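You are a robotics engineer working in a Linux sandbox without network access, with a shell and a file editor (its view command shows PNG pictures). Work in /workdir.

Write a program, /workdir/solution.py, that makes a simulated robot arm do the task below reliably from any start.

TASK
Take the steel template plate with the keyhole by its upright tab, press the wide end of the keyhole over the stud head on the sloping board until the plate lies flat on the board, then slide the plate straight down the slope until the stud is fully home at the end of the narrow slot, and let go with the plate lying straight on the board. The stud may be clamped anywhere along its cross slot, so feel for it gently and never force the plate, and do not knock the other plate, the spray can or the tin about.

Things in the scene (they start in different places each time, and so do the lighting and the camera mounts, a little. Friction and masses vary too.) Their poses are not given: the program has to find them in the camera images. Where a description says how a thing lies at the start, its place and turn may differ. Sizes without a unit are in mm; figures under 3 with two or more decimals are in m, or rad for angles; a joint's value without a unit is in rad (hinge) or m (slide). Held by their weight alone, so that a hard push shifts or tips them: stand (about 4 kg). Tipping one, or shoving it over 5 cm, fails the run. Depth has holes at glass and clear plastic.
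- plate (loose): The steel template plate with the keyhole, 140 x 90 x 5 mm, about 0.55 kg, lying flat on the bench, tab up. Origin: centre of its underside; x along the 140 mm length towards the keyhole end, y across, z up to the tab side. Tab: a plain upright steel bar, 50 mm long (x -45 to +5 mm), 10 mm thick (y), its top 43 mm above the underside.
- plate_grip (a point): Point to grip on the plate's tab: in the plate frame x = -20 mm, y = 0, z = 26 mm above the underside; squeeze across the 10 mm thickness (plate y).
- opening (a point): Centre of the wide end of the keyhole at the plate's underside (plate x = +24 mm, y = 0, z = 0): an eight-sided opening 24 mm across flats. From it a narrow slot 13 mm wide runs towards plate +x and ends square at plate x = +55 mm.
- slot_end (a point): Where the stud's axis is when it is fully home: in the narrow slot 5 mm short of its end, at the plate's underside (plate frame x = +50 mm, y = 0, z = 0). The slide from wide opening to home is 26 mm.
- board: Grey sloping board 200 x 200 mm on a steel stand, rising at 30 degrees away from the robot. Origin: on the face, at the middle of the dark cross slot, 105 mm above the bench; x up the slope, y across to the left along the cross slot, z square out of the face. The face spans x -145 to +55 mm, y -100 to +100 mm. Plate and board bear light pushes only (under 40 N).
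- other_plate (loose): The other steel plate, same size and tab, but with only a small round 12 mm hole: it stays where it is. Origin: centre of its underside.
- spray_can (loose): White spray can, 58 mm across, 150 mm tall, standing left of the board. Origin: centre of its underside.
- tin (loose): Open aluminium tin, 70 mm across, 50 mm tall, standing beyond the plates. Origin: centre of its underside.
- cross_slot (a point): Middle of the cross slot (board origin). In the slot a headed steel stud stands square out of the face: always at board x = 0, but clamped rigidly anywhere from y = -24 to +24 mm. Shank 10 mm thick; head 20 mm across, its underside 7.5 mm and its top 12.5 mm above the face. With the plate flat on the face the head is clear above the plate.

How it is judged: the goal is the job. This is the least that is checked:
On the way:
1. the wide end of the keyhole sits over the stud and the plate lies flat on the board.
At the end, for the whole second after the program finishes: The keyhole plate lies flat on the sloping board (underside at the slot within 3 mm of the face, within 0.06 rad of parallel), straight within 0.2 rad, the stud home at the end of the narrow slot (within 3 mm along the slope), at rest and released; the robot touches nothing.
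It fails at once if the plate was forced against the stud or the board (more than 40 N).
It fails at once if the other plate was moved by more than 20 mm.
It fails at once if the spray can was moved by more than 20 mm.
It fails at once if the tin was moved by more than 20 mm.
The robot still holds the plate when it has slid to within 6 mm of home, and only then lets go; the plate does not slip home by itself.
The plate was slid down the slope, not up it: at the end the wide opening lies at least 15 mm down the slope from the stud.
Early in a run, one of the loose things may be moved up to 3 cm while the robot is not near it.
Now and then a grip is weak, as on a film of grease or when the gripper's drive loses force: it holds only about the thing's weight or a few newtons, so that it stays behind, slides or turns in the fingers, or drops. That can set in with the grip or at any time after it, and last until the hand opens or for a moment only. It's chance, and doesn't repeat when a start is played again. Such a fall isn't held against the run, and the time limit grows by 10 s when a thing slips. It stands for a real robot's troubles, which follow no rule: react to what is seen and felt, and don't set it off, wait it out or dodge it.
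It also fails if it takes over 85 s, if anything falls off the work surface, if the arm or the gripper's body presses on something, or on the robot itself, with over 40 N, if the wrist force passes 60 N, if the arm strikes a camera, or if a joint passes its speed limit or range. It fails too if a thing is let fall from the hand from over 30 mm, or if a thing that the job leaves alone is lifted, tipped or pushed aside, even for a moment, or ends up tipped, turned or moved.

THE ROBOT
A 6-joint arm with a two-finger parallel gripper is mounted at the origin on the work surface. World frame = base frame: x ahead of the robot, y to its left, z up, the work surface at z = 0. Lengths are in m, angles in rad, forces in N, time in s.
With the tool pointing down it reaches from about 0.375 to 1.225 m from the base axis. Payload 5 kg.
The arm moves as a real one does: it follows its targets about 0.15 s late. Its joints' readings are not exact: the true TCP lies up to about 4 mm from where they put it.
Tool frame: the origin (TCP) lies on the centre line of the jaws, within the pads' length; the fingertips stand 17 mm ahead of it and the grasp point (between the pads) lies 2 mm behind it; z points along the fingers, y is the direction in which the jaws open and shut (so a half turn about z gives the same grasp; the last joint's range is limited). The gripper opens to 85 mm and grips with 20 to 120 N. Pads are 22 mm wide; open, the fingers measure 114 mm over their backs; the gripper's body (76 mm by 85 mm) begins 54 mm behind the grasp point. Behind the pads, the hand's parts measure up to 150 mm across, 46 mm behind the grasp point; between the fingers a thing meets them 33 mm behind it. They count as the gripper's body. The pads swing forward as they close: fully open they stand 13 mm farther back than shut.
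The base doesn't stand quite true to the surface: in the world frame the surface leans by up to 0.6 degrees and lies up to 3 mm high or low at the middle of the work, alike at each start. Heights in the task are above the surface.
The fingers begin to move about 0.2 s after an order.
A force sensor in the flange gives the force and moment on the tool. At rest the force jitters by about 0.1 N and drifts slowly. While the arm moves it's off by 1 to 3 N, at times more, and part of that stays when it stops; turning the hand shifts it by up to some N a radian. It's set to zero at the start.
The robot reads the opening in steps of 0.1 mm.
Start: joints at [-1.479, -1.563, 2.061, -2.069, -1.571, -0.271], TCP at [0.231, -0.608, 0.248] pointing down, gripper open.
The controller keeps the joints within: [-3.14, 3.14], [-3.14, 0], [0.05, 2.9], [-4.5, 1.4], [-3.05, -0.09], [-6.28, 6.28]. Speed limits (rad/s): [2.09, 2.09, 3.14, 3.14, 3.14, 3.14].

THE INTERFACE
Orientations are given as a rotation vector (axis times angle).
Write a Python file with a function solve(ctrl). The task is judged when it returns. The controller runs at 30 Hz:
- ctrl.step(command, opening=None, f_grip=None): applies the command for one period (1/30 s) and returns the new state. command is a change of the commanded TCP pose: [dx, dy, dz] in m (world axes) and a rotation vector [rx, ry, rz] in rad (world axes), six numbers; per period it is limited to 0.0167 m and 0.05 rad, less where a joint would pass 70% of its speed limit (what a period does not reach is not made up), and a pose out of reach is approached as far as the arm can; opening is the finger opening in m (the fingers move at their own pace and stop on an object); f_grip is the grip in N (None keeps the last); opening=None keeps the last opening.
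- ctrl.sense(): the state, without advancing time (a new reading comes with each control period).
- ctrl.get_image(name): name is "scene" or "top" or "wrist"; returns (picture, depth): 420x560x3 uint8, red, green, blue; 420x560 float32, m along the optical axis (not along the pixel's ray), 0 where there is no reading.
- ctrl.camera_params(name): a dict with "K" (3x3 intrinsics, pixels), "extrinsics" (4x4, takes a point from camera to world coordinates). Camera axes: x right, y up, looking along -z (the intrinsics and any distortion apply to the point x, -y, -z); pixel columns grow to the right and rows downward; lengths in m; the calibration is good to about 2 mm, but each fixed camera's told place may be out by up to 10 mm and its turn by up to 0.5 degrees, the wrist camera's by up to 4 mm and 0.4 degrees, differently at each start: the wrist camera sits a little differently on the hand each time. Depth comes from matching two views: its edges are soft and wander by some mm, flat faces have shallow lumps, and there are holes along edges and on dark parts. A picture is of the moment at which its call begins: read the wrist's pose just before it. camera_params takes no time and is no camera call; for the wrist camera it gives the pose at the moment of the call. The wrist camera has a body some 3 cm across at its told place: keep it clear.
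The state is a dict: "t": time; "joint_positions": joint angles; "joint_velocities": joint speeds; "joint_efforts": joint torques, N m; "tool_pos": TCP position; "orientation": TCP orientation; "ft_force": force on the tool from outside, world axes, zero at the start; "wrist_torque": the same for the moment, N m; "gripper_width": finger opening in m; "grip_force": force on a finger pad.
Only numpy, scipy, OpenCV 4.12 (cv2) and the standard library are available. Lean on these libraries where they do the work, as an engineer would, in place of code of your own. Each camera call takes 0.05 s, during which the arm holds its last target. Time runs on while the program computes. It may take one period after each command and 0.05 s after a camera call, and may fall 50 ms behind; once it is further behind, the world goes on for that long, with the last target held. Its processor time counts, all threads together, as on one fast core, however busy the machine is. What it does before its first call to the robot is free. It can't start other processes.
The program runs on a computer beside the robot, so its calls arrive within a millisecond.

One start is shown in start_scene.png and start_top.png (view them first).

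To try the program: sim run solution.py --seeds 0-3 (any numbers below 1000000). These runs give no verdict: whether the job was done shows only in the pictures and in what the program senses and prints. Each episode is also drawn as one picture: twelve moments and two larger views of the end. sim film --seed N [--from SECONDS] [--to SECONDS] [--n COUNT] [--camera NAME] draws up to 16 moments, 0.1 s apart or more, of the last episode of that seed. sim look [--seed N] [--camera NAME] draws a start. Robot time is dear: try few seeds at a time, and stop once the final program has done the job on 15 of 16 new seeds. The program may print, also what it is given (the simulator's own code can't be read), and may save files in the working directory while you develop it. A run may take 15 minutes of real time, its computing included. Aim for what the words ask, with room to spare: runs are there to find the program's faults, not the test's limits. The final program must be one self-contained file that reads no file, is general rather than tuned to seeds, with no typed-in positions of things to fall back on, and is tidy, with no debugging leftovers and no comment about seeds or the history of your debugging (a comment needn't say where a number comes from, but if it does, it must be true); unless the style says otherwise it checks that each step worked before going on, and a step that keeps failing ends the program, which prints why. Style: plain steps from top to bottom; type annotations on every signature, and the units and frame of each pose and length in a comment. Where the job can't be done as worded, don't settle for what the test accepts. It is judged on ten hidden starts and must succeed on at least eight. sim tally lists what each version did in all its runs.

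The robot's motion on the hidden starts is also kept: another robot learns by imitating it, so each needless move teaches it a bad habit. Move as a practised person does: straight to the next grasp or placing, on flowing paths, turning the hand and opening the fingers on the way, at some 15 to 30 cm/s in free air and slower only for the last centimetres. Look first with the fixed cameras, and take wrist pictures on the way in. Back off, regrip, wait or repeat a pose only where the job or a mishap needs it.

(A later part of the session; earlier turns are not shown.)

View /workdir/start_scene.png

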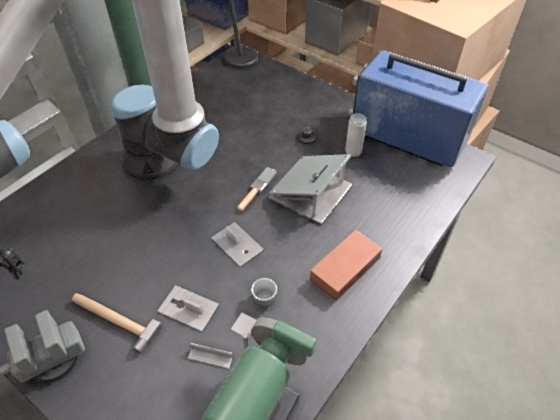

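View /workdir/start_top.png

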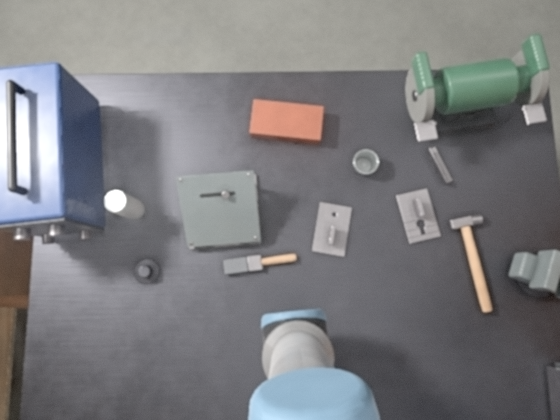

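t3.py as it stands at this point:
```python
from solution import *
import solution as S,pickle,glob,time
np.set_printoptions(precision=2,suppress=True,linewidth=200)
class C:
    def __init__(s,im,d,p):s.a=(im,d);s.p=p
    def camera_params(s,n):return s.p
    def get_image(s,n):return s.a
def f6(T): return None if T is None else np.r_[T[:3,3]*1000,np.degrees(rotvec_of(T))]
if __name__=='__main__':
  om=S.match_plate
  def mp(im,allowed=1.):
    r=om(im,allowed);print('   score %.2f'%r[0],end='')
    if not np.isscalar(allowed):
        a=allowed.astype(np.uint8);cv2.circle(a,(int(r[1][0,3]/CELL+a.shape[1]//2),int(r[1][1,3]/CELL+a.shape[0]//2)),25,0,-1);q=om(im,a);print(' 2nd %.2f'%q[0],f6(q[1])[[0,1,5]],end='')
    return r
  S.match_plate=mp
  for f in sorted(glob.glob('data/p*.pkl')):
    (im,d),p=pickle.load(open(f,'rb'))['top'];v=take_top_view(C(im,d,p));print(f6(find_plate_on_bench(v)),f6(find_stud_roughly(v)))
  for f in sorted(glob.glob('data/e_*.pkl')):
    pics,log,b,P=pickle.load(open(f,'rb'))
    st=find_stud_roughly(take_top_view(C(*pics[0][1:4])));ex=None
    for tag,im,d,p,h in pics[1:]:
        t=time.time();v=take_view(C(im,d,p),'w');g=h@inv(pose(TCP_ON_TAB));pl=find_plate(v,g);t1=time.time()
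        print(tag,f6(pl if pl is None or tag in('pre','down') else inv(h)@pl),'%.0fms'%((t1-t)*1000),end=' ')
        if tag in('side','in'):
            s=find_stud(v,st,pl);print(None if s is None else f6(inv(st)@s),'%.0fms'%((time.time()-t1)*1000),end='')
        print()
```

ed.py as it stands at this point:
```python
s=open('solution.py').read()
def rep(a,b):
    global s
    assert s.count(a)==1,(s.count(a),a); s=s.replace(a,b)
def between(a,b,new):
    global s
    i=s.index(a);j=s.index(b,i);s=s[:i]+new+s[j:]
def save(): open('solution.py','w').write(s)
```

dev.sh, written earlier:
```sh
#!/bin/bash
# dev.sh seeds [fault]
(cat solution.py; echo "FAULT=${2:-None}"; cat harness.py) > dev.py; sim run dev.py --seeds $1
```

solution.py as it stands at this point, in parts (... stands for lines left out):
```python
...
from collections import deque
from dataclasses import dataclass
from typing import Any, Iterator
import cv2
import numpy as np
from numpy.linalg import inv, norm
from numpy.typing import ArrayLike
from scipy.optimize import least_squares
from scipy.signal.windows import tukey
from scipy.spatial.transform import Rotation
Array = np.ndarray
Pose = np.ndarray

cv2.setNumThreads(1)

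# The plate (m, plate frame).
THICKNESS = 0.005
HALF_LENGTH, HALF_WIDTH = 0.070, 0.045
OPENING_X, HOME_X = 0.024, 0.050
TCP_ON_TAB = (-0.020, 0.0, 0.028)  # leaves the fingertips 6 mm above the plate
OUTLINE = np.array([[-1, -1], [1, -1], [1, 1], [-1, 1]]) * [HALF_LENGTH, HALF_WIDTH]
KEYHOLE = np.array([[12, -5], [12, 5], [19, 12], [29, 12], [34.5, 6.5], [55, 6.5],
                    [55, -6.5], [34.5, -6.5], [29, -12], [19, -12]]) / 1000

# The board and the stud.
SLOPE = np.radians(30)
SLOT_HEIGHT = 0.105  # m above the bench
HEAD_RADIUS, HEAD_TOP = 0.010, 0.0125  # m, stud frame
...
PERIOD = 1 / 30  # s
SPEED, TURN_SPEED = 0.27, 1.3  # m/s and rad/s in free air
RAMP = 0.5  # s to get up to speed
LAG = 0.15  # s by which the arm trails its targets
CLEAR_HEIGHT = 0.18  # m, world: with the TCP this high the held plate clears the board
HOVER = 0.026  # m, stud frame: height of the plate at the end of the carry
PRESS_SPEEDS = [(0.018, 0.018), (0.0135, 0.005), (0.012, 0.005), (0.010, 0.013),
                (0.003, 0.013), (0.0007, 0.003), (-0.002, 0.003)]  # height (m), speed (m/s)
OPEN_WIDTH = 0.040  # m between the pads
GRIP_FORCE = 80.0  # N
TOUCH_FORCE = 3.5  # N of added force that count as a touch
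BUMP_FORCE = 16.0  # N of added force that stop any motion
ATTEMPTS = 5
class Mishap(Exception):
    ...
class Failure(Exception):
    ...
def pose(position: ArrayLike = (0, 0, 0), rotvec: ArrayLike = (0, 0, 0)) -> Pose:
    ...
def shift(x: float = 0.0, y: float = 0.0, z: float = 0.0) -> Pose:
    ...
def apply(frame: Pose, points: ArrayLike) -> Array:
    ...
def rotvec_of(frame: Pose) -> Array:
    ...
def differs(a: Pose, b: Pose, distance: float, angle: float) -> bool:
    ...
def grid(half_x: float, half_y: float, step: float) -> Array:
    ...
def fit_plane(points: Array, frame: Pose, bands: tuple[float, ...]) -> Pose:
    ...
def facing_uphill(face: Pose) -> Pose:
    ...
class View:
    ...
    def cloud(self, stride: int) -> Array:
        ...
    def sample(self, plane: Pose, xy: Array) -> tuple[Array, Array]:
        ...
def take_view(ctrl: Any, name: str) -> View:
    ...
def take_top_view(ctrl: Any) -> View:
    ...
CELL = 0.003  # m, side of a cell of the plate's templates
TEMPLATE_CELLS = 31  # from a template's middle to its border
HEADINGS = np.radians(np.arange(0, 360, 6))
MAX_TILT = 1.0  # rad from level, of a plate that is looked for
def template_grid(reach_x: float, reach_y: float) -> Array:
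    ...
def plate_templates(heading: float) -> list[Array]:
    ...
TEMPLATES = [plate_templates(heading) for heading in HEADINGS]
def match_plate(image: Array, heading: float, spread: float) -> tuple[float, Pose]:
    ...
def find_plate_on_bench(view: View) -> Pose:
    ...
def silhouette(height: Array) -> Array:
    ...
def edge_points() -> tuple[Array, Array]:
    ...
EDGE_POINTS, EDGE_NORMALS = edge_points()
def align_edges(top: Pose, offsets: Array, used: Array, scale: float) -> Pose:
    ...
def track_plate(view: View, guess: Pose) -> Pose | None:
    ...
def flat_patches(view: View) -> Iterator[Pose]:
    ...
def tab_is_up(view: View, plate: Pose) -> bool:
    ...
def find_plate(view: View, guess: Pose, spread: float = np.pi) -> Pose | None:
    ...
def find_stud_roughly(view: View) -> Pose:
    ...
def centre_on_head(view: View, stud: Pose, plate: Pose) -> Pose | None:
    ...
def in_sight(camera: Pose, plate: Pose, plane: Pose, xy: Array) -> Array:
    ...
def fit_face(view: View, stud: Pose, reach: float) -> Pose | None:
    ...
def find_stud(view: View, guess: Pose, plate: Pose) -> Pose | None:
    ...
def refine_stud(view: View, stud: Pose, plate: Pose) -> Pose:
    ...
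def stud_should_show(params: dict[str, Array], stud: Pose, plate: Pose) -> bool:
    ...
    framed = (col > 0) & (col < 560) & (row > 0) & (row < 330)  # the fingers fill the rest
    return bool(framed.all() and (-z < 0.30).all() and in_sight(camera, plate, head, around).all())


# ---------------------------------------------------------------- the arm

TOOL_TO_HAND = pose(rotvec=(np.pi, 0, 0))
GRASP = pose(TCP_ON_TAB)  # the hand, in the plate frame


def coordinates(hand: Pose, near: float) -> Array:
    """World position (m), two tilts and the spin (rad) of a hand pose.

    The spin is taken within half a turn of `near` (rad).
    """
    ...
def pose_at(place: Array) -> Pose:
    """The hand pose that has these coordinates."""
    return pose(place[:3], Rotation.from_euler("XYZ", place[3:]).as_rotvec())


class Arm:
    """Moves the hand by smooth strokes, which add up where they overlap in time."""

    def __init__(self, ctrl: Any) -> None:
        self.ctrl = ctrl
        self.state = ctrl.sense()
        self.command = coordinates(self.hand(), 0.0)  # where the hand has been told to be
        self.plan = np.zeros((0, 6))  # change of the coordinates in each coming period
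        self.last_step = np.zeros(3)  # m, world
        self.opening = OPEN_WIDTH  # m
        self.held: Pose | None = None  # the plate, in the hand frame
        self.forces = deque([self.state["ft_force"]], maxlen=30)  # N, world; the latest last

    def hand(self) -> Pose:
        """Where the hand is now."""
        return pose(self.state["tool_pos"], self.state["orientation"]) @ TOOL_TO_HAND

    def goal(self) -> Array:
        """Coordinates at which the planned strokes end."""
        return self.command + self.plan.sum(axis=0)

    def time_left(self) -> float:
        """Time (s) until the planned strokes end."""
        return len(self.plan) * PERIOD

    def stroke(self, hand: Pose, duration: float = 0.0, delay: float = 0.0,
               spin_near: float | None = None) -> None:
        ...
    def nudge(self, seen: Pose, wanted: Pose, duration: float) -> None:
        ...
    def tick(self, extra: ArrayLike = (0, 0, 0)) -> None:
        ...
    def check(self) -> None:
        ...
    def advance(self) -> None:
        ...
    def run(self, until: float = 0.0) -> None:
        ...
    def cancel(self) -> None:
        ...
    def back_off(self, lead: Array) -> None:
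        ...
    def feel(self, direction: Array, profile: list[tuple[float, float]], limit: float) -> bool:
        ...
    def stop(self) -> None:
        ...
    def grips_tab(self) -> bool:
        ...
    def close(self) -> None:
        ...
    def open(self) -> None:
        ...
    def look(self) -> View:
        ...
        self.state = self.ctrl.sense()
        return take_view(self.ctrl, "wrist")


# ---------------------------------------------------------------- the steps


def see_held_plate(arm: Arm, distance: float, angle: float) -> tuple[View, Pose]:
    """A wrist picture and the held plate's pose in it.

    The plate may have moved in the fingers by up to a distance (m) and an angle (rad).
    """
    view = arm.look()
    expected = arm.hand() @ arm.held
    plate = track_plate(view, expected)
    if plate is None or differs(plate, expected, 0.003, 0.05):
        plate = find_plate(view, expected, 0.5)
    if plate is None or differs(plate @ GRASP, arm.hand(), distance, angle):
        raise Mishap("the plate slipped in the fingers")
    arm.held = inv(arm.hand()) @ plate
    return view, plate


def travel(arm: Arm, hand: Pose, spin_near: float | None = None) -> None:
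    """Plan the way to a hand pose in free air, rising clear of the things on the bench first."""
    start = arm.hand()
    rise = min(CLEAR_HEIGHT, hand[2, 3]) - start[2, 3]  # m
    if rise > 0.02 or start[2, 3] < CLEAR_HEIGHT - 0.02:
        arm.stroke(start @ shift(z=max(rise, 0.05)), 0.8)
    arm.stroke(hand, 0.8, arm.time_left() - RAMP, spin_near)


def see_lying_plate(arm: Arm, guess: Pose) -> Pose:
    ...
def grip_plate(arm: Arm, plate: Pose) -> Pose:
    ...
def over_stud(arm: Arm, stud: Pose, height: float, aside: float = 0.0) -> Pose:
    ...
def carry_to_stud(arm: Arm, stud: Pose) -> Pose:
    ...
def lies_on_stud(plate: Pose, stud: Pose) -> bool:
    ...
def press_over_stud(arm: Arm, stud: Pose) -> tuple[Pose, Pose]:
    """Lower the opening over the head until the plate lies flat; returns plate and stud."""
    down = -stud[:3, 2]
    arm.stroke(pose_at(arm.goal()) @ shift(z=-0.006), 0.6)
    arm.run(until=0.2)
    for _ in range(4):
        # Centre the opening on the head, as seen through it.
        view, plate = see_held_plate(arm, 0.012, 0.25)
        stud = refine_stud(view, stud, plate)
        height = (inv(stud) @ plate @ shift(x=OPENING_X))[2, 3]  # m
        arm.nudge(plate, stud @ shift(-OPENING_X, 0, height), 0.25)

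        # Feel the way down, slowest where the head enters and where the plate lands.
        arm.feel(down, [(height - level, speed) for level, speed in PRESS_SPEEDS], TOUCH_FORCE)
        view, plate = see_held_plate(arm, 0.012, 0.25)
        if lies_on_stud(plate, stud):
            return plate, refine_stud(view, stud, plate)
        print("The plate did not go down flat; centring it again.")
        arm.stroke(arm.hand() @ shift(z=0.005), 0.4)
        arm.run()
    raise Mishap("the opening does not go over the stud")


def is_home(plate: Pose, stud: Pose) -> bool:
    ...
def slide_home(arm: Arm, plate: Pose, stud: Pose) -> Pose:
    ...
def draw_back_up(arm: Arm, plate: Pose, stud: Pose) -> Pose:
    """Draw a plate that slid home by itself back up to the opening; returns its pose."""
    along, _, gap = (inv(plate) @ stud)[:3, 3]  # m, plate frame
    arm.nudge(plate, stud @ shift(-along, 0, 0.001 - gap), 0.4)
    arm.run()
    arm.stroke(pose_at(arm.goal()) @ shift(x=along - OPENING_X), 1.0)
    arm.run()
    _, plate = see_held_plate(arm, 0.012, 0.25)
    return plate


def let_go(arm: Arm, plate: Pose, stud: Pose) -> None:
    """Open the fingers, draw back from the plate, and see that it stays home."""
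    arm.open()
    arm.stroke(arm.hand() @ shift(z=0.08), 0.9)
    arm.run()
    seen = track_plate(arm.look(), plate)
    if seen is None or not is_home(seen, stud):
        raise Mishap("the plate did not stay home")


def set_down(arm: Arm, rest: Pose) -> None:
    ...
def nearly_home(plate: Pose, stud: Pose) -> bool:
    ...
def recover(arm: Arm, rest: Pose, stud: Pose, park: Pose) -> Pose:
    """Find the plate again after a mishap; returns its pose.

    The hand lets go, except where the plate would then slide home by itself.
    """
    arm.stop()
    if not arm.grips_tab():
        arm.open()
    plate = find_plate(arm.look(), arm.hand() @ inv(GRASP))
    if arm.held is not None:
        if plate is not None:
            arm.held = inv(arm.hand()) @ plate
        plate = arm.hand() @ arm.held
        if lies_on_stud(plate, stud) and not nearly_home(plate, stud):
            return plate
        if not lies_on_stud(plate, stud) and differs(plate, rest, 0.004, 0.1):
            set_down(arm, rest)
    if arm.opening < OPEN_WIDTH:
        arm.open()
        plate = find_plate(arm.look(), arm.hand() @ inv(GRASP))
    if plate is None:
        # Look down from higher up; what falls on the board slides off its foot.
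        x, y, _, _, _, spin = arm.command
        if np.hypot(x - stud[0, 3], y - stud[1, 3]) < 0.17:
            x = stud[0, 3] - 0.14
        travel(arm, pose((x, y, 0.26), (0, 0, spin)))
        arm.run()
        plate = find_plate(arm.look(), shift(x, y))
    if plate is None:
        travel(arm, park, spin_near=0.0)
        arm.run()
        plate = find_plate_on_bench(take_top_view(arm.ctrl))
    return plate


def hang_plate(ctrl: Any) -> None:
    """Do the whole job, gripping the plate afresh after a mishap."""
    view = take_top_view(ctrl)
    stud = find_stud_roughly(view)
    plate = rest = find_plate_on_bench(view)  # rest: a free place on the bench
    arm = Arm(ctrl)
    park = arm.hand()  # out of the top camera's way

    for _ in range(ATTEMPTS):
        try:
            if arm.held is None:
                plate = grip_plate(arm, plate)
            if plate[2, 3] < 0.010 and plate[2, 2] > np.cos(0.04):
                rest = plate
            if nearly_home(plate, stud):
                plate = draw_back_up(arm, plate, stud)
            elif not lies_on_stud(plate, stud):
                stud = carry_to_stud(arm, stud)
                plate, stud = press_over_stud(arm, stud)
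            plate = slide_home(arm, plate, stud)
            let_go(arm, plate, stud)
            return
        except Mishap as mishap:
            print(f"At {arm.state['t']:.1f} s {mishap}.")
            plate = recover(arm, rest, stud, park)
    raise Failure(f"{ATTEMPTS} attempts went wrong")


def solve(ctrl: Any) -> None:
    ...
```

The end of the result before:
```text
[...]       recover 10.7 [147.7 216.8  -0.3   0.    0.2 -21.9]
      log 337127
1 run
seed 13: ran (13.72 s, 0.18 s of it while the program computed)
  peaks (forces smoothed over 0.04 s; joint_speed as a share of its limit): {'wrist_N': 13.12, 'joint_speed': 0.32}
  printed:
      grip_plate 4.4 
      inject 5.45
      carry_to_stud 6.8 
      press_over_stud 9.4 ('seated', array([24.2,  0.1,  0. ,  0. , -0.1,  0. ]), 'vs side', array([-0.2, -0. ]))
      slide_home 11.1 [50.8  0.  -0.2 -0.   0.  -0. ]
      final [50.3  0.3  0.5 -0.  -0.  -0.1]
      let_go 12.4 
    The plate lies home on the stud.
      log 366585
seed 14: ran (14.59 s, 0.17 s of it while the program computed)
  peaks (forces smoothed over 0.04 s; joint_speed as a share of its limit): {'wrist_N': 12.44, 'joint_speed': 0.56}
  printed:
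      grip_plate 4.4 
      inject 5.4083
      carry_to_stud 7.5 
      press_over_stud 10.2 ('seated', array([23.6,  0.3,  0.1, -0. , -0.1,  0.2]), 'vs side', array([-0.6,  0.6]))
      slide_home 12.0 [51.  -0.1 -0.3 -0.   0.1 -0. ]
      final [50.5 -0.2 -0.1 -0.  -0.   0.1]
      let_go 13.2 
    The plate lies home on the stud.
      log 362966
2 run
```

```bash
cd /workdir; cat > t9.py <<'E'
from t3 import *
F=pose(rotvec=(np.pi,0,0))
for f in sorted(glob.glob('data/r_*.pkl')):
    log,pics=pickle.load(open(f,'rb'));q=np.array([s['joint_positions'] for _,_,s in log]);i=q[:,2].argmax();s=log[i][2]
    st=find_stud_roughly(take_top_view(C(*pics[0][1:4])))
    W=np.array([(pose(s['tool_pos'],s['orientation'])@F@shift(z=.27))[:3,3] for _,_,s in log]);r=norm(W[:,:2],axis=1)
    print(f[7:13],f6(st)[[0,1,5]],log[i][0],q[i],W[i],'rmin %.3f'%r.min(),'q6',q[:,5].min().round(2),q[:,5].max().round(2), 'vmax',np.abs([s['joint_velocities'] for _,_,s in log]).max(0))
log,pics=pickle.load(open('data/r_337127.pkl','rb'))
for _,_,s in log[-30::4]:print(s['t'],s['joint_positions'],s['tool_pos'],norm(s['tool_pos'][:2]))
E
python3 t9.py; sim film --seed 11 --from 8.8 --to 13.2 --n 12
```

```text
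326172 [545.76  98.74  -4.42] carry_to_stud [-0.44 -2.02  2.75 -2.8  -1.39 -0.32] [0.32 0.04 0.41] rmin 0.316 q6 -1.15 -0.02 vmax [0.73 0.8  0.48 0.74 0.36 0.74]
330320 [602.89 146.82  13.75] let_go [-0.28 -1.79  2.69 -2.94 -1.32 -0.45] [0.36 0.08 0.39] rmin 0.368 q6 -0.59 2.43 vmax [0.43 0.63 0.19 0.63 0.2  1.56]
332190 [573.38 295.85 -10.11] carry_to_stud [-0.08 -1.92  2.63 -2.7  -1.62  0.01] [0.35 0.15 0.43] rmin 0.374 q6 -1.04 0.51 vmax [0.83 0.52 0.3  0.67 0.4  1.03]
337127 [475.39 167.37 -10.35] grip_plate [ 0.36 -2.15  2.89 -2.33 -1.59  0.74] [0.13 0.23 0.31] rmin 0.260 q6 -0.27 3.05 vmax [0.72 0.99 0.67 2.14 0.35 1.61]
342389 [603.82 128.39  -4.42] let_go [-0.08 -1.73  2.66 -3.03 -1.56 -0.03] [0.36 0.14 0.39] rmin 0.379 q6 -0.27 2.79 vmax [0.52 0.57 0.24 0.55 0.21 1.27]
345215 [505.76 101.59  -9.12] slide_home [-0.03 -1.66  2.81 -3.25 -1.63  0.1 ] [0.29 0.16 0.33] rmin 0.275 q6 -0.27 1.82 vmax [0.85 0.87 0.33 0.86 0.41 1.2 ]
345267 [535.47 149.97   7.43] let_go [-0.21 -1.8   2.81 -3.09 -1.38 -0.33] [0.3  0.11 0.35] rmin 0.293 q6 -3.16 -0.27 vmax [0.59 0.86 0.53 1.02 0.26 1.65]
349904 [519.58 303.7   -7.63] carry_to_stud [ 0.1  -1.92  2.67 -2.79 -1.68  0.21] [0.3  0.2  0.42] rmin 0.359 q6 -0.59 0.49 vmax [0.82 0.51 0.43 0.51 0.41 0.7 ]
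352847 [532.91 231.92 -11.23] carry_to_stud [ 0.03 -1.93  2.68 -2.81 -1.68  0.22] [0.3  0.18 0.42] rmin 0.352 q6 -0.27 0.45 vmax [0.67 0.58 0.49 0.62 0.34 0.37]
357779 [621.73 236.57   2.61] carry_to_stud [-0.13 -1.76  2.58 -2.89 -1.49 -0.07] [0.4  0.12 0.42] rmin 0.417 q6 -0.27 2.21 vmax [0.57 0.49 0.28 0.62 0.2  1.17]
362966 [581.1  252.58  10.46] let_go [ 0.07 -1.78  2.72 -3.11 -1.5  -0.11] [0.3  0.2  0.38] rmin 0.355 q6 -2.55 -0.09 vmax [0.66 0.64 0.24 0.84 0.29 1.76]
364264 [615.96 188.88   8.31] grip_plate [-0.34 -1.82  2.79 -2.55 -1.57 -0.53] [0.33 0.07 0.3 ] rmin 0.337 q6 -0.54 -0.02 vmax [0.59 0.59 0.67 1.95 0.44 0.6 ]
366585 [550.15 151.79  -5.5 ] let_go [-0.09 -1.73  2.74 -3.12 -1.56 -0.01] [0.32 0.15 0.36] rmin 0.330 q6 -0.27 0.35 vmax [0.63 0.68 0.34 0.92 0.23 0.77]
367765 [583.27 288.11  -1.61] carry_to_stud [-0.16 -1.9   2.63 -2.76 -1.51  0.03] [0.36 0.12 0.43] rmin 0.376 q6 -0.27 0.3 vmax [0.74 0.48 0.28 0.61 0.34 0.36]
369461 [599.93 196.6   -8.12] grip_plate [-0.61 -1.61  2.65 -2.61 -1.56  0.45] [ 0.41 -0.08  0.3 ] rmin 0.379 q6 -0.27 0.54 vmax [0.64 0.5  0.33 0.98 0.26 0.59]
12.0917 [ 0.3  -2.48  2.68 -1.79 -1.58  0.67] [0.14 0.22 0.18] 0.26469409615018885
12.275 [ 0.32 -2.47  2.71 -1.82 -1.58  0.7 ] [0.13 0.22 0.15] 0.26106228587181207
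12.4083 [ 0.32 -2.46  2.74 -1.87 -1.58  0.71] [0.13 0.22 0.14] 0.260971961947774
12.5417 [ 0.33 -2.43  2.77 -1.93 -1.58  0.71] [0.13 0.23 0.12] 0.26119139513688877
12.725 [ 0.33 -2.36  2.83 -2.06 -1.59  0.72] [0.13 0.23 0.08] 0.26134215394131655
12.8583 [ 0.34 -2.31  2.86 -2.14 -1.59  0.72] [0.13 0.23 0.07] 0.26147284223402306
12.9917 [ 0.34 -2.23  2.89 -2.24 -1.59  0.72] [0.13 0.23 0.05] 0.2623874671417504
13.125 [ 0.35 -2.16  2.89 -2.32 -1.59  0.73] [0.14 0.23 0.04] 0.2673051220559932
picture: /workdir/pics/part_0_11.png
```

```bash
cd /workdir; cat > t10.py <<'E'
from t3 import *
F=pose(rotvec=(np.pi,0,0))
D=[.1807,0,0,.17415,.11985,.11655];A=[0,-.6127,-.57155,0,0,0];AL=[np.pi/2,0,0,np.pi/2,-np.pi/2,0]
def fk(q,n=6):
    T=pose(rotvec=(0,0,np.pi))
    for i in range(n):T=T@pose((0,0,D[i]),(0,0,q[i]))@pose((A[i],0,0),(AL[i],0,0))
    return T
log,_=pickle.load(open('data/r_345215.pkl','rb'))
for k in (0,200,-1):
    s=log[k][2];X=inv(fk(s['joint_positions']))@pose(s['tool_pos'],s['orientation']);print(f6(X))
def ik(H):
    def r(q):
        E=inv(H@F)@fk(q)@X;return np.r_[E[:3,3],rotvec_of(E)]
    return least_squares(r,[-.1,-1.7,2.7,-3,-1.5,0]).x
for x,y in ((.475,.09),(.475,.17),(.5,.09),(.5,.2),(.535,.15)):
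  for w in (-14,0,7,14):
   for sy in (-.024,.024):
    st=pose((x,y,.105),(0,0,np.radians(w)))@pose(rotvec=(0,-SLOPE,0))@shift(y=sy)
    qs=[ik(H) for H in (st@shift(-.024,-.105,.09)@GRASP,st@shift(-.024,0,.03)@GRASP,st@shift(-.05)@GRASP,st@shift(-.05,0,.08)@GRASP,st@shift(-.05+.03,0,.06)@GRASP)]
    print(x,y,w,sy,np.array([q[2] for q in qs]),np.array([q[1] for q in qs]),np.array([q[3] for q in qs]))
E
python3 t10.py
```

View /workdir/pics/part_0_11.png

```text
[  0.06   0.36 155.54  -0.    -0.   -90.  ]
[  0.02  -0.02 155.33   0.     0.   -90.  ]
[  0.2   -0.2  155.32   0.    -0.   -90.  ]
0.475 0.09 -14 -0.024 [2.83 2.83 2.89 2.84 2.81] [-2.64 -1.95 -1.79 -2.26 -2.1 ] [-2.21 -2.97 -3.19 -2.68 -2.81]
0.475 0.09 -14 0.024 [2.83 2.78 2.83 2.8  2.76] [-2.46 -1.84 -1.69 -2.08 -1.97] [-2.45 -3.02 -3.22 -2.8  -2.88]
0.475 0.09 0 -0.024 [2.79 2.86 2.92 2.86 2.83] [-2.49 -2.06 -1.9  -2.48 -2.22] [-2.2  -2.85 -3.07 -2.41 -2.66]
0.475 0.09 0 0.024 [2.81 2.83 2.89 2.85 2.81] [-2.48 -1.97 -1.8  -2.32 -2.12] [-2.29 -2.95 -3.17 -2.61 -2.78]
0.475 0.09 7 -0.024 [2.76 2.85 2.91 2.85 2.82] [-2.38 -2.09 -1.95 -2.53 -2.26] [-2.22 -2.76 -2.96 -2.26 -2.56]
0.475 0.09 7 0.024 [2.78 2.85 2.91 2.85 2.82] [-2.43 -2.03 -1.88 -2.44 -2.2 ] [-2.25 -2.86 -3.07 -2.43 -2.67]
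0.475 0.09 14 -0.024 [2.73 2.84 2.9  2.83 2.81] [-2.26 -2.11 -1.98 -2.52 -2.26] [-2.25 -2.67 -2.85 -2.16 -2.47]
0.475 0.09 14 0.024 [2.76 2.85 2.91 2.84 2.82] [-2.36 -2.1  -1.96 -2.54 -2.26] [-2.23 -2.74 -2.94 -2.24 -2.54]
0.475 0.17 -14 -0.024 [2.83 2.77 2.81 2.78 2.75] [-2.44 -1.82 -1.68 -2.04 -1.94] [-2.48 -3.02 -3.2  -2.8  -2.87]
0.475 0.17 -14 0.024 [2.79 2.7  2.74 2.71 2.69] [-2.24 -1.73 -1.61 -1.9  -1.84] [-2.64 -3.02 -3.18 -2.84 -2.9 ]
0.475 0.17 0 -0.024 [2.81 2.81 2.86 2.83 2.79] [-2.44 -1.9  -1.75 -2.21 -2.05] [-2.38 -3.   -3.21 -2.71 -2.84]
0.475 0.17 0 0.024 [2.81 2.77 2.82 2.79 2.76] [-2.34 -1.82 -1.67 -2.06 -1.94] [-2.53 -3.05 -3.24 -2.82 -2.9 ]
0.475 0.17 7 -0.024 [2.79 2.82 2.88 2.84 2.8 ] [-2.38 -1.94 -1.79 -2.29 -2.09] [-2.36 -2.95 -3.16 -2.61 -2.78]
0.475 0.17 7 0.024 [2.8  2.8  2.85 2.82 2.78] [-2.35 -1.87 -1.72 -2.16 -2.01] [-2.46 -3.02 -3.22 -2.75 -2.86]
0.475 0.17 14 -0.024 [2.76 2.82 2.88 2.84 2.8 ] [-2.29 -1.97 -1.83 -2.35 -2.13] [-2.36 -2.88 -3.08 -2.49 -2.7 ]
0.475 0.17 14 0.024 [2.78 2.81 2.87 2.83 2.79] [-2.32 -1.92 -1.77 -2.26 -2.07] [-2.41 -2.96 -3.16 -2.62 -2.79]
0.5 0.09 -14 -0.024 [2.82 2.8  2.84 2.81 2.78] [-2.44 -1.87 -1.71 -2.13 -2.  ] [-2.43 -3.02 -3.23 -2.78 -2.87]
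0.5 0.09 -14 0.024 [2.8  2.75 2.79 2.77 2.73] [-2.3  -1.78 -1.64 -1.99 -1.9 ] [-2.59 -3.05 -3.23 -2.86 -2.92]
0.5 0.09 0 -0.024 [2.78 2.82 2.87 2.84 2.8 ] [-2.33 -1.94 -1.79 -2.29 -2.09] [-2.39 -2.94 -3.14 -2.59 -2.77]
0.5 0.09 0 0.024 [2.79 2.8  2.85 2.82 2.78] [-2.32 -1.87 -1.72 -2.18 -2.01] [-2.46 -3.01 -3.21 -2.72 -2.85]
0.5 0.09 7 -0.024 [2.75 2.82 2.87 2.83 2.8 ] [-2.24 -1.97 -1.82 -2.34 -2.12] [-2.38 -2.87 -3.06 -2.47 -2.69]
0.5 0.09 7 0.024 [2.77 2.81 2.87 2.83 2.79] [-2.28 -1.93 -1.78 -2.28 -2.08] [-2.41 -2.94 -3.14 -2.59 -2.77]
0.5 0.09 14 -0.024 [2.71 2.8  2.86 2.81 2.78] [-2.15 -1.98 -1.85 -2.34 -2.13] [-2.38 -2.78 -2.96 -2.37 -2.6 ]
0.5 0.09 14 0.024 [2.74 2.82 2.87 2.83 2.79] [-2.22 -1.98 -1.83 -2.35 -2.13] [-2.38 -2.84 -3.04 -2.44 -2.66]
0.5 0.2 -14 -0.024 [2.79 2.7  2.74 2.72 2.69] [-2.22 -1.73 -1.6  -1.9  -1.83] [-2.66 -3.03 -3.2  -2.86 -2.91]
0.5 0.2 -14 0.024 [2.74 2.64 2.67 2.65 2.62] [-2.07 -1.65 -1.54 -1.8  -1.74] [-2.75 -3.02 -3.16 -2.87 -2.91]
0.5 0.2 0 -0.024 [2.79 2.75 2.8  2.78 2.74] [-2.24 -1.78 -1.65 -2.02 -1.91] [-2.6  -3.06 -3.25 -2.85 -2.93]
0.5 0.2 0 0.024 [2.77 2.71 2.75 2.74 2.7 ] [-2.15 -1.72 -1.59 -1.92 -1.83] [-2.7  -3.08 -3.24 -2.9  -2.96]
0.5 0.2 7 -0.024 [2.77 2.77 2.81 2.8  2.75] [-2.21 -1.81 -1.67 -2.08 -1.94] [-2.57 -3.04 -3.23 -2.8  -2.9 ]
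0.5 0.2 7 0.024 [2.77 2.73 2.78 2.77 2.72] [-2.16 -1.75 -1.62 -1.99 -1.87] [-2.66 -3.07 -3.25 -2.87 -2.94]
0.5 0.2 14 -0.024 [2.74 2.77 2.82 2.8  2.76] [-2.15 -1.84 -1.7  -2.13 -1.97] [-2.55 -2.99 -3.18 -2.71 -2.84]
0.5 0.2 14 0.024 [2.75 2.75 2.8  2.79 2.74] [-2.15 -1.79 -1.66 -2.06 -1.92] [-2.6  -3.04 -3.22 -2.8  -2.9 ]
0.535 0.15 -14 -0.024 [2.77 2.7  2.74 2.73 2.69] [-2.16 -1.71 -1.59 -1.9  -1.82] [-2.71 -3.07 -3.23 -2.9  -2.95]
0.535 0.15 -14 0.024 [2.74 2.64 2.68 2.67 2.63] [-2.04 -1.65 -1.54 -1.81 -1.74] [-2.79 -3.06 -3.2  -2.91 -2.95]
0.535 0.15 0 -0.024 [2.75 2.74 2.78 2.77 2.72] [-2.13 -1.76 -1.63 -2.01 -1.88] [-2.65 -3.07 -3.24 -2.86 -2.93]
0.535 0.15 0 0.024 [2.74 2.7  2.74 2.74 2.69] [-2.08 -1.71 -1.58 -1.92 -1.82] [-2.72 -3.09 -3.25 -2.91 -2.97]
0.535 0.15 7 -0.024 [2.72 2.74 2.79 2.78 2.73] [-2.08 -1.78 -1.65 -2.05 -1.91] [-2.62 -3.03 -3.21 -2.79 -2.89]
0.535 0.15 7 0.024 [2.73 2.72 2.77 2.76 2.71] [-2.08 -1.74 -1.61 -1.98 -1.86] [-2.68 -3.07 -3.24 -2.86 -2.94]
0.535 0.15 14 -0.024 [2.69 2.74 2.79 2.78 2.73] [-2.02 -1.8  -1.67 -2.07 -1.92] [-2.59 -2.97 -3.14 -2.71 -2.83]
0.535 0.15 14 0.024 [2.71 2.74 2.78 2.78 2.73] [-2.05 -1.78 -1.65 -2.04 -1.9 ] [-2.63 -3.02 -3.19 -2.78 -2.88]
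```

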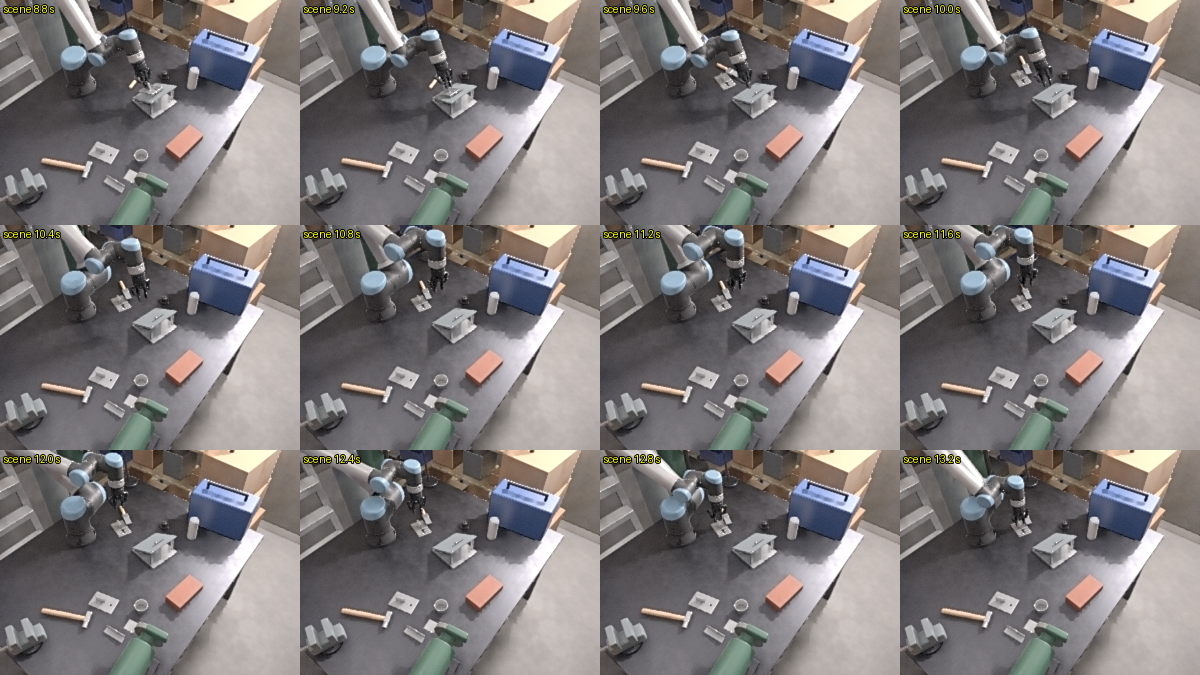

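```bash
cd /workdir; sed -i '/^for x,y in/,$d' t10.py; cat > t11.py <<'E'
from t10 import *
rng=np.random.default_rng(0)
def q3(H):
    T=H@F;z=T[:3,2];w=T[:3,3]-z*(.1554+.11655);r=np.hypot(*w[:2]);a=np.arctan2(w[1],w[0])-np.arcsin(.17415/r)
    n=np.array([-np.sin(a),np.cos(a),0]);e=np.array([np.cos(a),np.sin(a),0]);u=np.cross(n,z);u/=norm(u);u*=np.sign(u@e)
    p=w-u*.11985;d=np.hypot(p@e,p[2]-.1807);return np.pi-np.arccos((.6127**2+.57155**2-d*d)/(2*.6127*.57155)),r
S_=[pose((rng.uniform(.475,.62),rng.uniform(.08,.32),.105),(0,0,rng.uniform(-.25,.25)))@pose(rotvec=(0,-SLOPE,0))@shift(y=rng.uniform(-.024,.024)) for _ in range(3000)]
print(q3(S_[0]@shift(-.05)@GRASP),ik(S_[0]@shift(-.05)@GRASP)[2])
for gx,lean in((-.02,0),(-.01,0),(-.02,.1),(-.01,.1),(-.01,.15),(-.02,.2)):
    q=np.array([q3(s@shift(-.051)@pose((gx,0,.028),(0,lean,0))) for s in S_]);print(gx,lean,[(q[:,0]>t).mean().round(3) for t in(2.84,2.86,2.88)],q[:,0].max().round(3))
q=np.array([q3(s@shift(-.051)@GRASP)[0] for s in S_]);r=np.array([np.hypot(*s[:2,3]) for s in S_])
for a in np.arange(.48,.58,.01):print(round(a,2),q[(r>a)&(r<a+.01)].max().round(3))
E
python3 t11.py
cat > pr2_body.py <<'E'
def solve(c):
    v=take_top_view(c);s=find_stud_roughly(v);p=find_plate_on_bench(v)
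    print('INFO',(s[:2,3]*1000).round(),round(np.degrees(np.arctan2(s[1,0],s[0,0]))),'r',round(1000*np.hypot(*s[:2,3])),'plate',(p[:2,3]*1000).round(),round(np.degrees(np.arctan2(p[1,0],p[0,0]))),'dy',round(1000*(s[1,3]-p[1,3])))
E
cat solution.py pr2_body.py > pr2.py; sim run pr2.py --seeds 20-59 | grep -E "^seed|INFO|rror" | cut -c1-100| paste - - | sed 's/: ran.*INFO//'
```

```text
[  0.06   0.36 155.54  -0.    -0.   -90.  ]
[  0.02  -0.02 155.33   0.     0.   -90.  ]
[  0.2   -0.2  155.32   0.    -0.   -90.  ]
(np.float64(2.693128976325887), np.float64(0.39544161641552866)) 2.6931978362594644
-0.02 0 [np.float64(0.059), np.float64(0.035), np.float64(0.015)] 2.909
-0.01 0 [np.float64(0.036), np.float64(0.015), np.float64(0.003)] 2.888
-0.02 0.1 [np.float64(0.004), np.float64(0.0), np.float64(0.0)] 2.849
-0.01 0.1 [np.float64(0.0), np.float64(0.0), np.float64(0.0)] 2.83
-0.01 0.15 [np.float64(0.0), np.float64(0.0), np.float64(0.0)] 2.801
-0.02 0.2 [np.float64(0.0), np.float64(0.0), np.float64(0.0)] 2.791
0.48 2.909
0.49 2.902
0.5 2.886
0.51 2.868
0.52 2.85
0.53 2.834
0.54 2.815
0.55 2.797
0.56 2.778
0.57 2.758
seed 20 [499. 143.] 1 r 519 plate [ 453. -210.] -138 dy 353
seed 21 [634. 232.] -10 r 675 plate [ 576. -135.] -96 dy 367
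seed 22 [608. 174.] 4 r 632 plate [ 588. -300.] 96 dy 474
seed 23 [616. 137.] -9 r 631 plate [ 528. -249.] 138 dy 386
seed 24 [574. 296.] 2 r 646 plate [ 561. -207.] -6 dy 503
seed 25 [512. 124.] -2 r 527 plate [ 540. -234.] -174 dy 358
seed 26 [482. 208.] 7 r 525 plate [ 408. -309.] -42 dy 517
seed 27 [605. 148.] -3 r 623 plate [ 642. -201.] -174 dy 349
seed 28 [651. 229.] -10 r 690 plate [582.   6.] -132 dy 223
seed 29 [547. 187.] -4 r 578 plate [ 495. -192.] -108 dy 379
seed 30 [517. 297.] 5 r 596 plate [621. -27.] -84 dy 324
seed 31 [628. 189.] 0 r 656 plate [ 546. -258.] 150 dy 447
seed 32 [471. 320.] -4 r 570 plate [ 498. -132.] 42 dy 452
seed 33 [611. 251.] -6 r 660 plate [ 567. -174.] -90 dy 425
seed 34 [455. 256.] 6 r 522 plate [ 423. -219.] 36 dy 475
seed 35 [495. 213.] 14 r 539 plate [ 648. -186.] -78 dy 399
seed 36 [628. 142.] -1 r 644 plate [ 420. -255.] 90 dy 397
seed 37 [637. 261.] 7 r 688 plate [474. -45.] -48 dy 306
seed 38 [557.  95.] 7 r 565 plate [ 555. -339.] -84 dy 434
seed 39 [575. 221.] -3 r 616 plate [ 585. -297.] -96 dy 518
seed 40 [584. 212.] -9 r 621 plate [ 456. -291.] -78 dy 503
seed 41 [585. 286.] 10 r 651 plate [ 600. -357.] -126 dy 643
seed 42 [582. 128.] 6 r 596 plate [ 549. -255.] 156 dy 383
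seed 43 [569. 100.] 10 r 578 plate [ 408. -231.] -138 dy 331
seed 44 [520. 265.] 13 r 584 plate [ 606. -180.] -126 dy 445
seed 45 [527. 255.] 9 r 586 plate [ 504. -210.] -156 dy 465
seed 46 [513. 106.] 5 r 524 plate [ 516. -231.] 72 dy 337
seed 47 [643. 195.] -9 r 672 plate [ 540. -231.] 78 dy 426
seed 48 [552. 279.] 6 r 619 plate [ 456. -189.] -48 dy 468
seed 49 [491. 221.] 5 r 539 plate [510. -36.] -84 dy 257
seed 50 [632. 248.] 14 r 679 plate [ 471. -237.] -132 dy 485
seed 51 [641. 229.] -6 r 681 plate [444. -90.] -60 dy 319
seed 52 [568. 144.] -12 r 586 plate [ 570. -192.] 162 dy 336
seed 53 [476. 281.] 13 r 553 plate [612.  -6.] -24 dy 287
seed 54 [479. 152.] 5 r 502 plate [ 618. -177.] -150 dy 329
seed 55 [606. 187.] -5 r 634 plate [468. -54.] -72 dy 241
seed 56 [544. 209.] 6 r 583 plate [ 552. -243.] 126 dy 452
seed 57 [532. 231.] -3 r 580 plate [ 555. -411.] 84 dy 642
seed 58 [565. 150.] -7 r 584 plate [ 474. -246.] -48 dy 396
seed 59 [491. 145.] -3 r 512 plate [ 519. -333.] 138 dy 478
```

```bash
cd /workdir; python3 - <<'E'
import ed
from ed import *
rep('''TCP_ON_TAB = (-0.020, 0.0, 0.028)  # leaves the fingertips 6 mm above the plate
''','''TCP_ON_TAB = np.array([-0.020, 0.0, 0.028])  # leaves the fingertips 6 mm above the plate
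''')
rep("GRASP = pose(TCP_ON_TAB)  # the hand, in the plate frame\n",'''WRIST = (0.0, 0.0, 0.27)  # m, hand frame
MIN_WRIST_RADIUS = 0.30  # m from the base axis; nearer, a low hand folds the arm on to itself
''')
rep('''    def __init__(self, ctrl: Any) -> None:
        self.ctrl = ctrl
''','''    def __init__(self, ctrl: Any, grasp: Pose) -> None:
        self.ctrl = ctrl
        self.grasp = grasp  # the hand as it should grip, in the plate frame
''')
rep('''    def time_left(self)''','''    def goal_moved(self, x: float = 0.0, z: float = 0.0) -> Pose:
        """The hand's pose at the plan's end, moved (m) along the axes of a well-held plate."""
        return pose_at(self.goal()) @ inv(self.grasp) @ shift(x, 0, z) @ self.grasp

    def time_left(self)''')
rep("arm.stroke(start @ shift(z=max(rise, 0.05)), 0.8)","arm.stroke(arm.goal_moved(z=max(rise, 0.05)), 0.8)")
rep('''    start = arm.hand()
    rise = min(CLEAR_HEIGHT, hand[2, 3]) - start[2, 3]  # m
    if rise > 0.02 or start[2, 3] < CLEAR_HEIGHT - 0.02:
''','''    height = arm.hand()[2, 3]  # m, world
    if height < CLEAR_HEIGHT - 0.02:
        rise = min(CLEAR_HEIGHT, hand[2, 3]) - height  # m
''')
rep("pose_at(arm.goal()) @ shift(z=-0.006)","arm.goal_moved(z=-0.006)")
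rep("arm.hand() @ shift(z=0.005)","arm.goal_moved(z=0.005)")
rep("pose_at(arm.goal()) @ shift(x=along - OPENING_X)","arm.goal_moved(x=along - OPENING_X)")
rep("arm.hand() @ shift(z=0.08), 0.9","arm.goal_moved(z=0.07), 0.8")
ed.s=ed.s.replace("GRASP","arm.grasp")
rep('''def see_held_plate''','''def choose_grasp(stud: Pose) -> Pose:
    """The hand's pose on the tab, in the plate frame.

    The fingers stand square to the plate. Only for a board close to the base do they lean
    towards the keyhole, which keeps the elbow from folding to its limit.
    """
    lean = np.interp(norm(stud[:2, 3]), (0.49, 0.545), (0.15, 0.0))  # rad
    return pose(TCP_ON_TAB + lean * np.array([0.050, 0.0, 0.010]), (0, lean, 0))


def see_held_plate''')
rep("arm = Arm(ctrl)","arm = Arm(ctrl, choose_grasp(stud))")
rep('''        plate = find_plate_on_bench(take_top_view(arm.ctrl))
''','''        plate = find_plate_on_bench(take_top_view(arm.ctrl))
    too_near = norm(apply(plate @ arm.grasp, WRIST)[:2]) < MIN_WRIST_RADIUS
    if too_near and not lies_on_stud(plate, stud):
        raise Failure("the plate has come to lie too near the base for the arm to reach it")
''')
save()
E
./dev.sh 54,59,34 | grep -v drawn
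./dev.sh 21 "('carry_to_stud',1.2,0.13,0.0099)" | grep -v drawn
./dev.sh 22 "('carry_to_stud',1.2,0.1,0.0104)" | grep -v drawn
sed -i 's/^log,pics=pickle.load(open(.data\/r_337127.*//; /^for _,_,s in log\[-30/d; s/sorted(glob.glob(.data\/r_\*.pkl.))/sorted(glob.glob("data\/r_*.pkl"),key=__import__("os").path.getmtime)[-int(__import__("sys").argv[1]):]/' t9.py; python3 t9.py 5
```

```text
seed 54: ran (15.15 s, 0.17 s of it while the program computed)
  peaks (forces smoothed over 0.04 s; joint_speed as a share of its limit): {'wrist_N': 12.29, 'joint_speed': 0.4}
  printed:
      grip_plate 4.3 
      carry_to_stud 8.2 
      press_over_stud 10.9 ('seated', array([24.1, -0. ,  0.1, -0. , -0. , -0. ]), 'vs side', array([-0.6,  0.2]))
      slide_home 12.7 [51.1  0.1 -0.4 -0.   0.2  0.1]
      final [50.3  0.1 -0.2 -0.1 -0.  -0. ]
      let_go 13.8 
    The plate lies home on the stud.
      log 370933
seed 59: ran (15.56 s, 0.17 s of it while the program computed)
  peaks (forces smoothed over 0.04 s; joint_speed as a share of its limit): {'wrist_N': 9.72, 'joint_speed': 0.52}
  printed:
      grip_plate 4.9 
      carry_to_stud 8.7 
      press_over_stud 11.3 ('seated', array([24.1,  0.2, -0. , -0. ,  0. , -0.1]), 'vs side', array([ 0. , -0.4]))
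      slide_home 13.1 [50.8  0.1 -0.3  0.   0.1  0. ]
      final [50.6 -0.2  0.3  0.   0.   0.2]
      let_go 14.2 
    The plate lies home on the stud.
      log 344475
seed 34: ran (13.62 s, 0.17 s of it while the program computed)
  peaks (forces smoothed over 0.04 s; joint_speed as a share of its limit): {'wrist_N': 11.62, 'joint_speed': 0.43}
  printed:
      grip_plate 3.8 
      carry_to_stud 6.8 
      press_over_stud 9.4 ('seated', array([24.3, -0.1,  0. , -0. , -0. , -0. ]), 'vs side', array([ 0.2, -0.2]))
      slide_home 11.1 [50.9 -0.  -0.3  0.   0.2 -0. ]
      final [50.5  0.1  0.6 -0.  -0.  -0. ]
      let_go 12.3 
    The plate lies home on the stud.
      log 339494
3 run
seed 21: ran (16.99 s, 0.26 s of it while the program computed)
  peaks (forces smoothed over 0.04 s; joint_speed as a share of its limit): {'wrist_N': 10.32, 'joint_speed': 0.27}
  printed:
      grip_plate 4.3 
    At 4.8 s the plate slipped in the fingers.
      recover 5.5 [ 566.8 -142.7    2.4    0.3    0.3  -93.1]
      grip_plate 7.1 
      inject 8.2917
      carry_to_stud 10.0 
      press_over_stud 12.6 ('seated', array([23.8,  0.3,  0.1,  0. , -0. , -0. ]), 'vs side', array([0.2, 0.8]))
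      slide_home 14.5 [51.5 -0.  -0.4 -0.   0.2  0.2]
      final [51.1  0.1  0.   0.   0.  -0. ]
      let_go 15.6 
    The plate lies home on the stud.
      log 364136
1 run
seed 22: ran (21.85 s, 0.37 s of it while the program computed)
  peaks (forces smoothed over 0.04 s; joint_speed as a share of its limit): {'wrist_N': 9.58, 'joint_speed': 0.49}
  printed:
      grip_plate 4.4 
      inject 5.6083
    At 6.0 s the hand met something.
      set_down 9.8 
      recover 10.1 [ 595.2 -295.2   -1.     0.    -0.6   93.7]
      grip_plate 11.7 
      carry_to_stud 14.8 
      press_over_stud 17.5 ('seated', array([24.4,  0.3,  0.1, -0. , -0. , -0. ]), 'vs side', array([0.8, 0.4]))
      slide_home 19.4 [51.3  0.  -0.4  0.   0.1 -0. ]
      final [50.7  0.1  0.2  0.1 -0.   0.1]
      let_go 20.5 
    The plate lies home on the stud.
      log 334304
1 run
339494 [454.84 256.34   5.38] let_go [ 0.25 -1.68  2.76 -3.12 -1.64  0.14] [0.26 0.24 0.34] rmin 0.290 q6 -1.46 0.15 vmax [0.9  0.7  0.31 0.78 0.28 1.2 ]
370933 [479.01 152.35   4.96] let_go [-0.19 -1.86  2.82 -2.94 -1.47 -0.25] [0.29 0.12 0.35] rmin 0.285 q6 -0.49 2.05 vmax [0.58 0.8  0.29 0.87 0.22 1.24]
344475 [491.64 147.8   -2.68] carry_to_stud [-0.36 -2.18  2.74 -2.55 -1.44 -0.3 ] [0.29 0.08 0.42] rmin 0.294 q6 -3.34 -0.01 vmax [0.74 0.86 0.32 0.81 0.28 1.64]
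364136 [633.91 231.6   -9.7 ] let_go [ 0.22 -1.55  2.56 -3.18 -1.78  0.31] [0.37 0.26 0.37] rmin 0.432 q6 -0.27 1.18 vmax [0.57 0.5  0.33 0.65 0.28 0.85]
334304 [607.58 172.98   4.3 ] let_go [-0.05 -1.72  2.66 -3.05 -1.49 -0.13] [0.36 0.16 0.38] rmin 0.392 q6 -2.45 -0.11 vmax [0.48 0.55 0.56 0.71 0.39 1.53]
```

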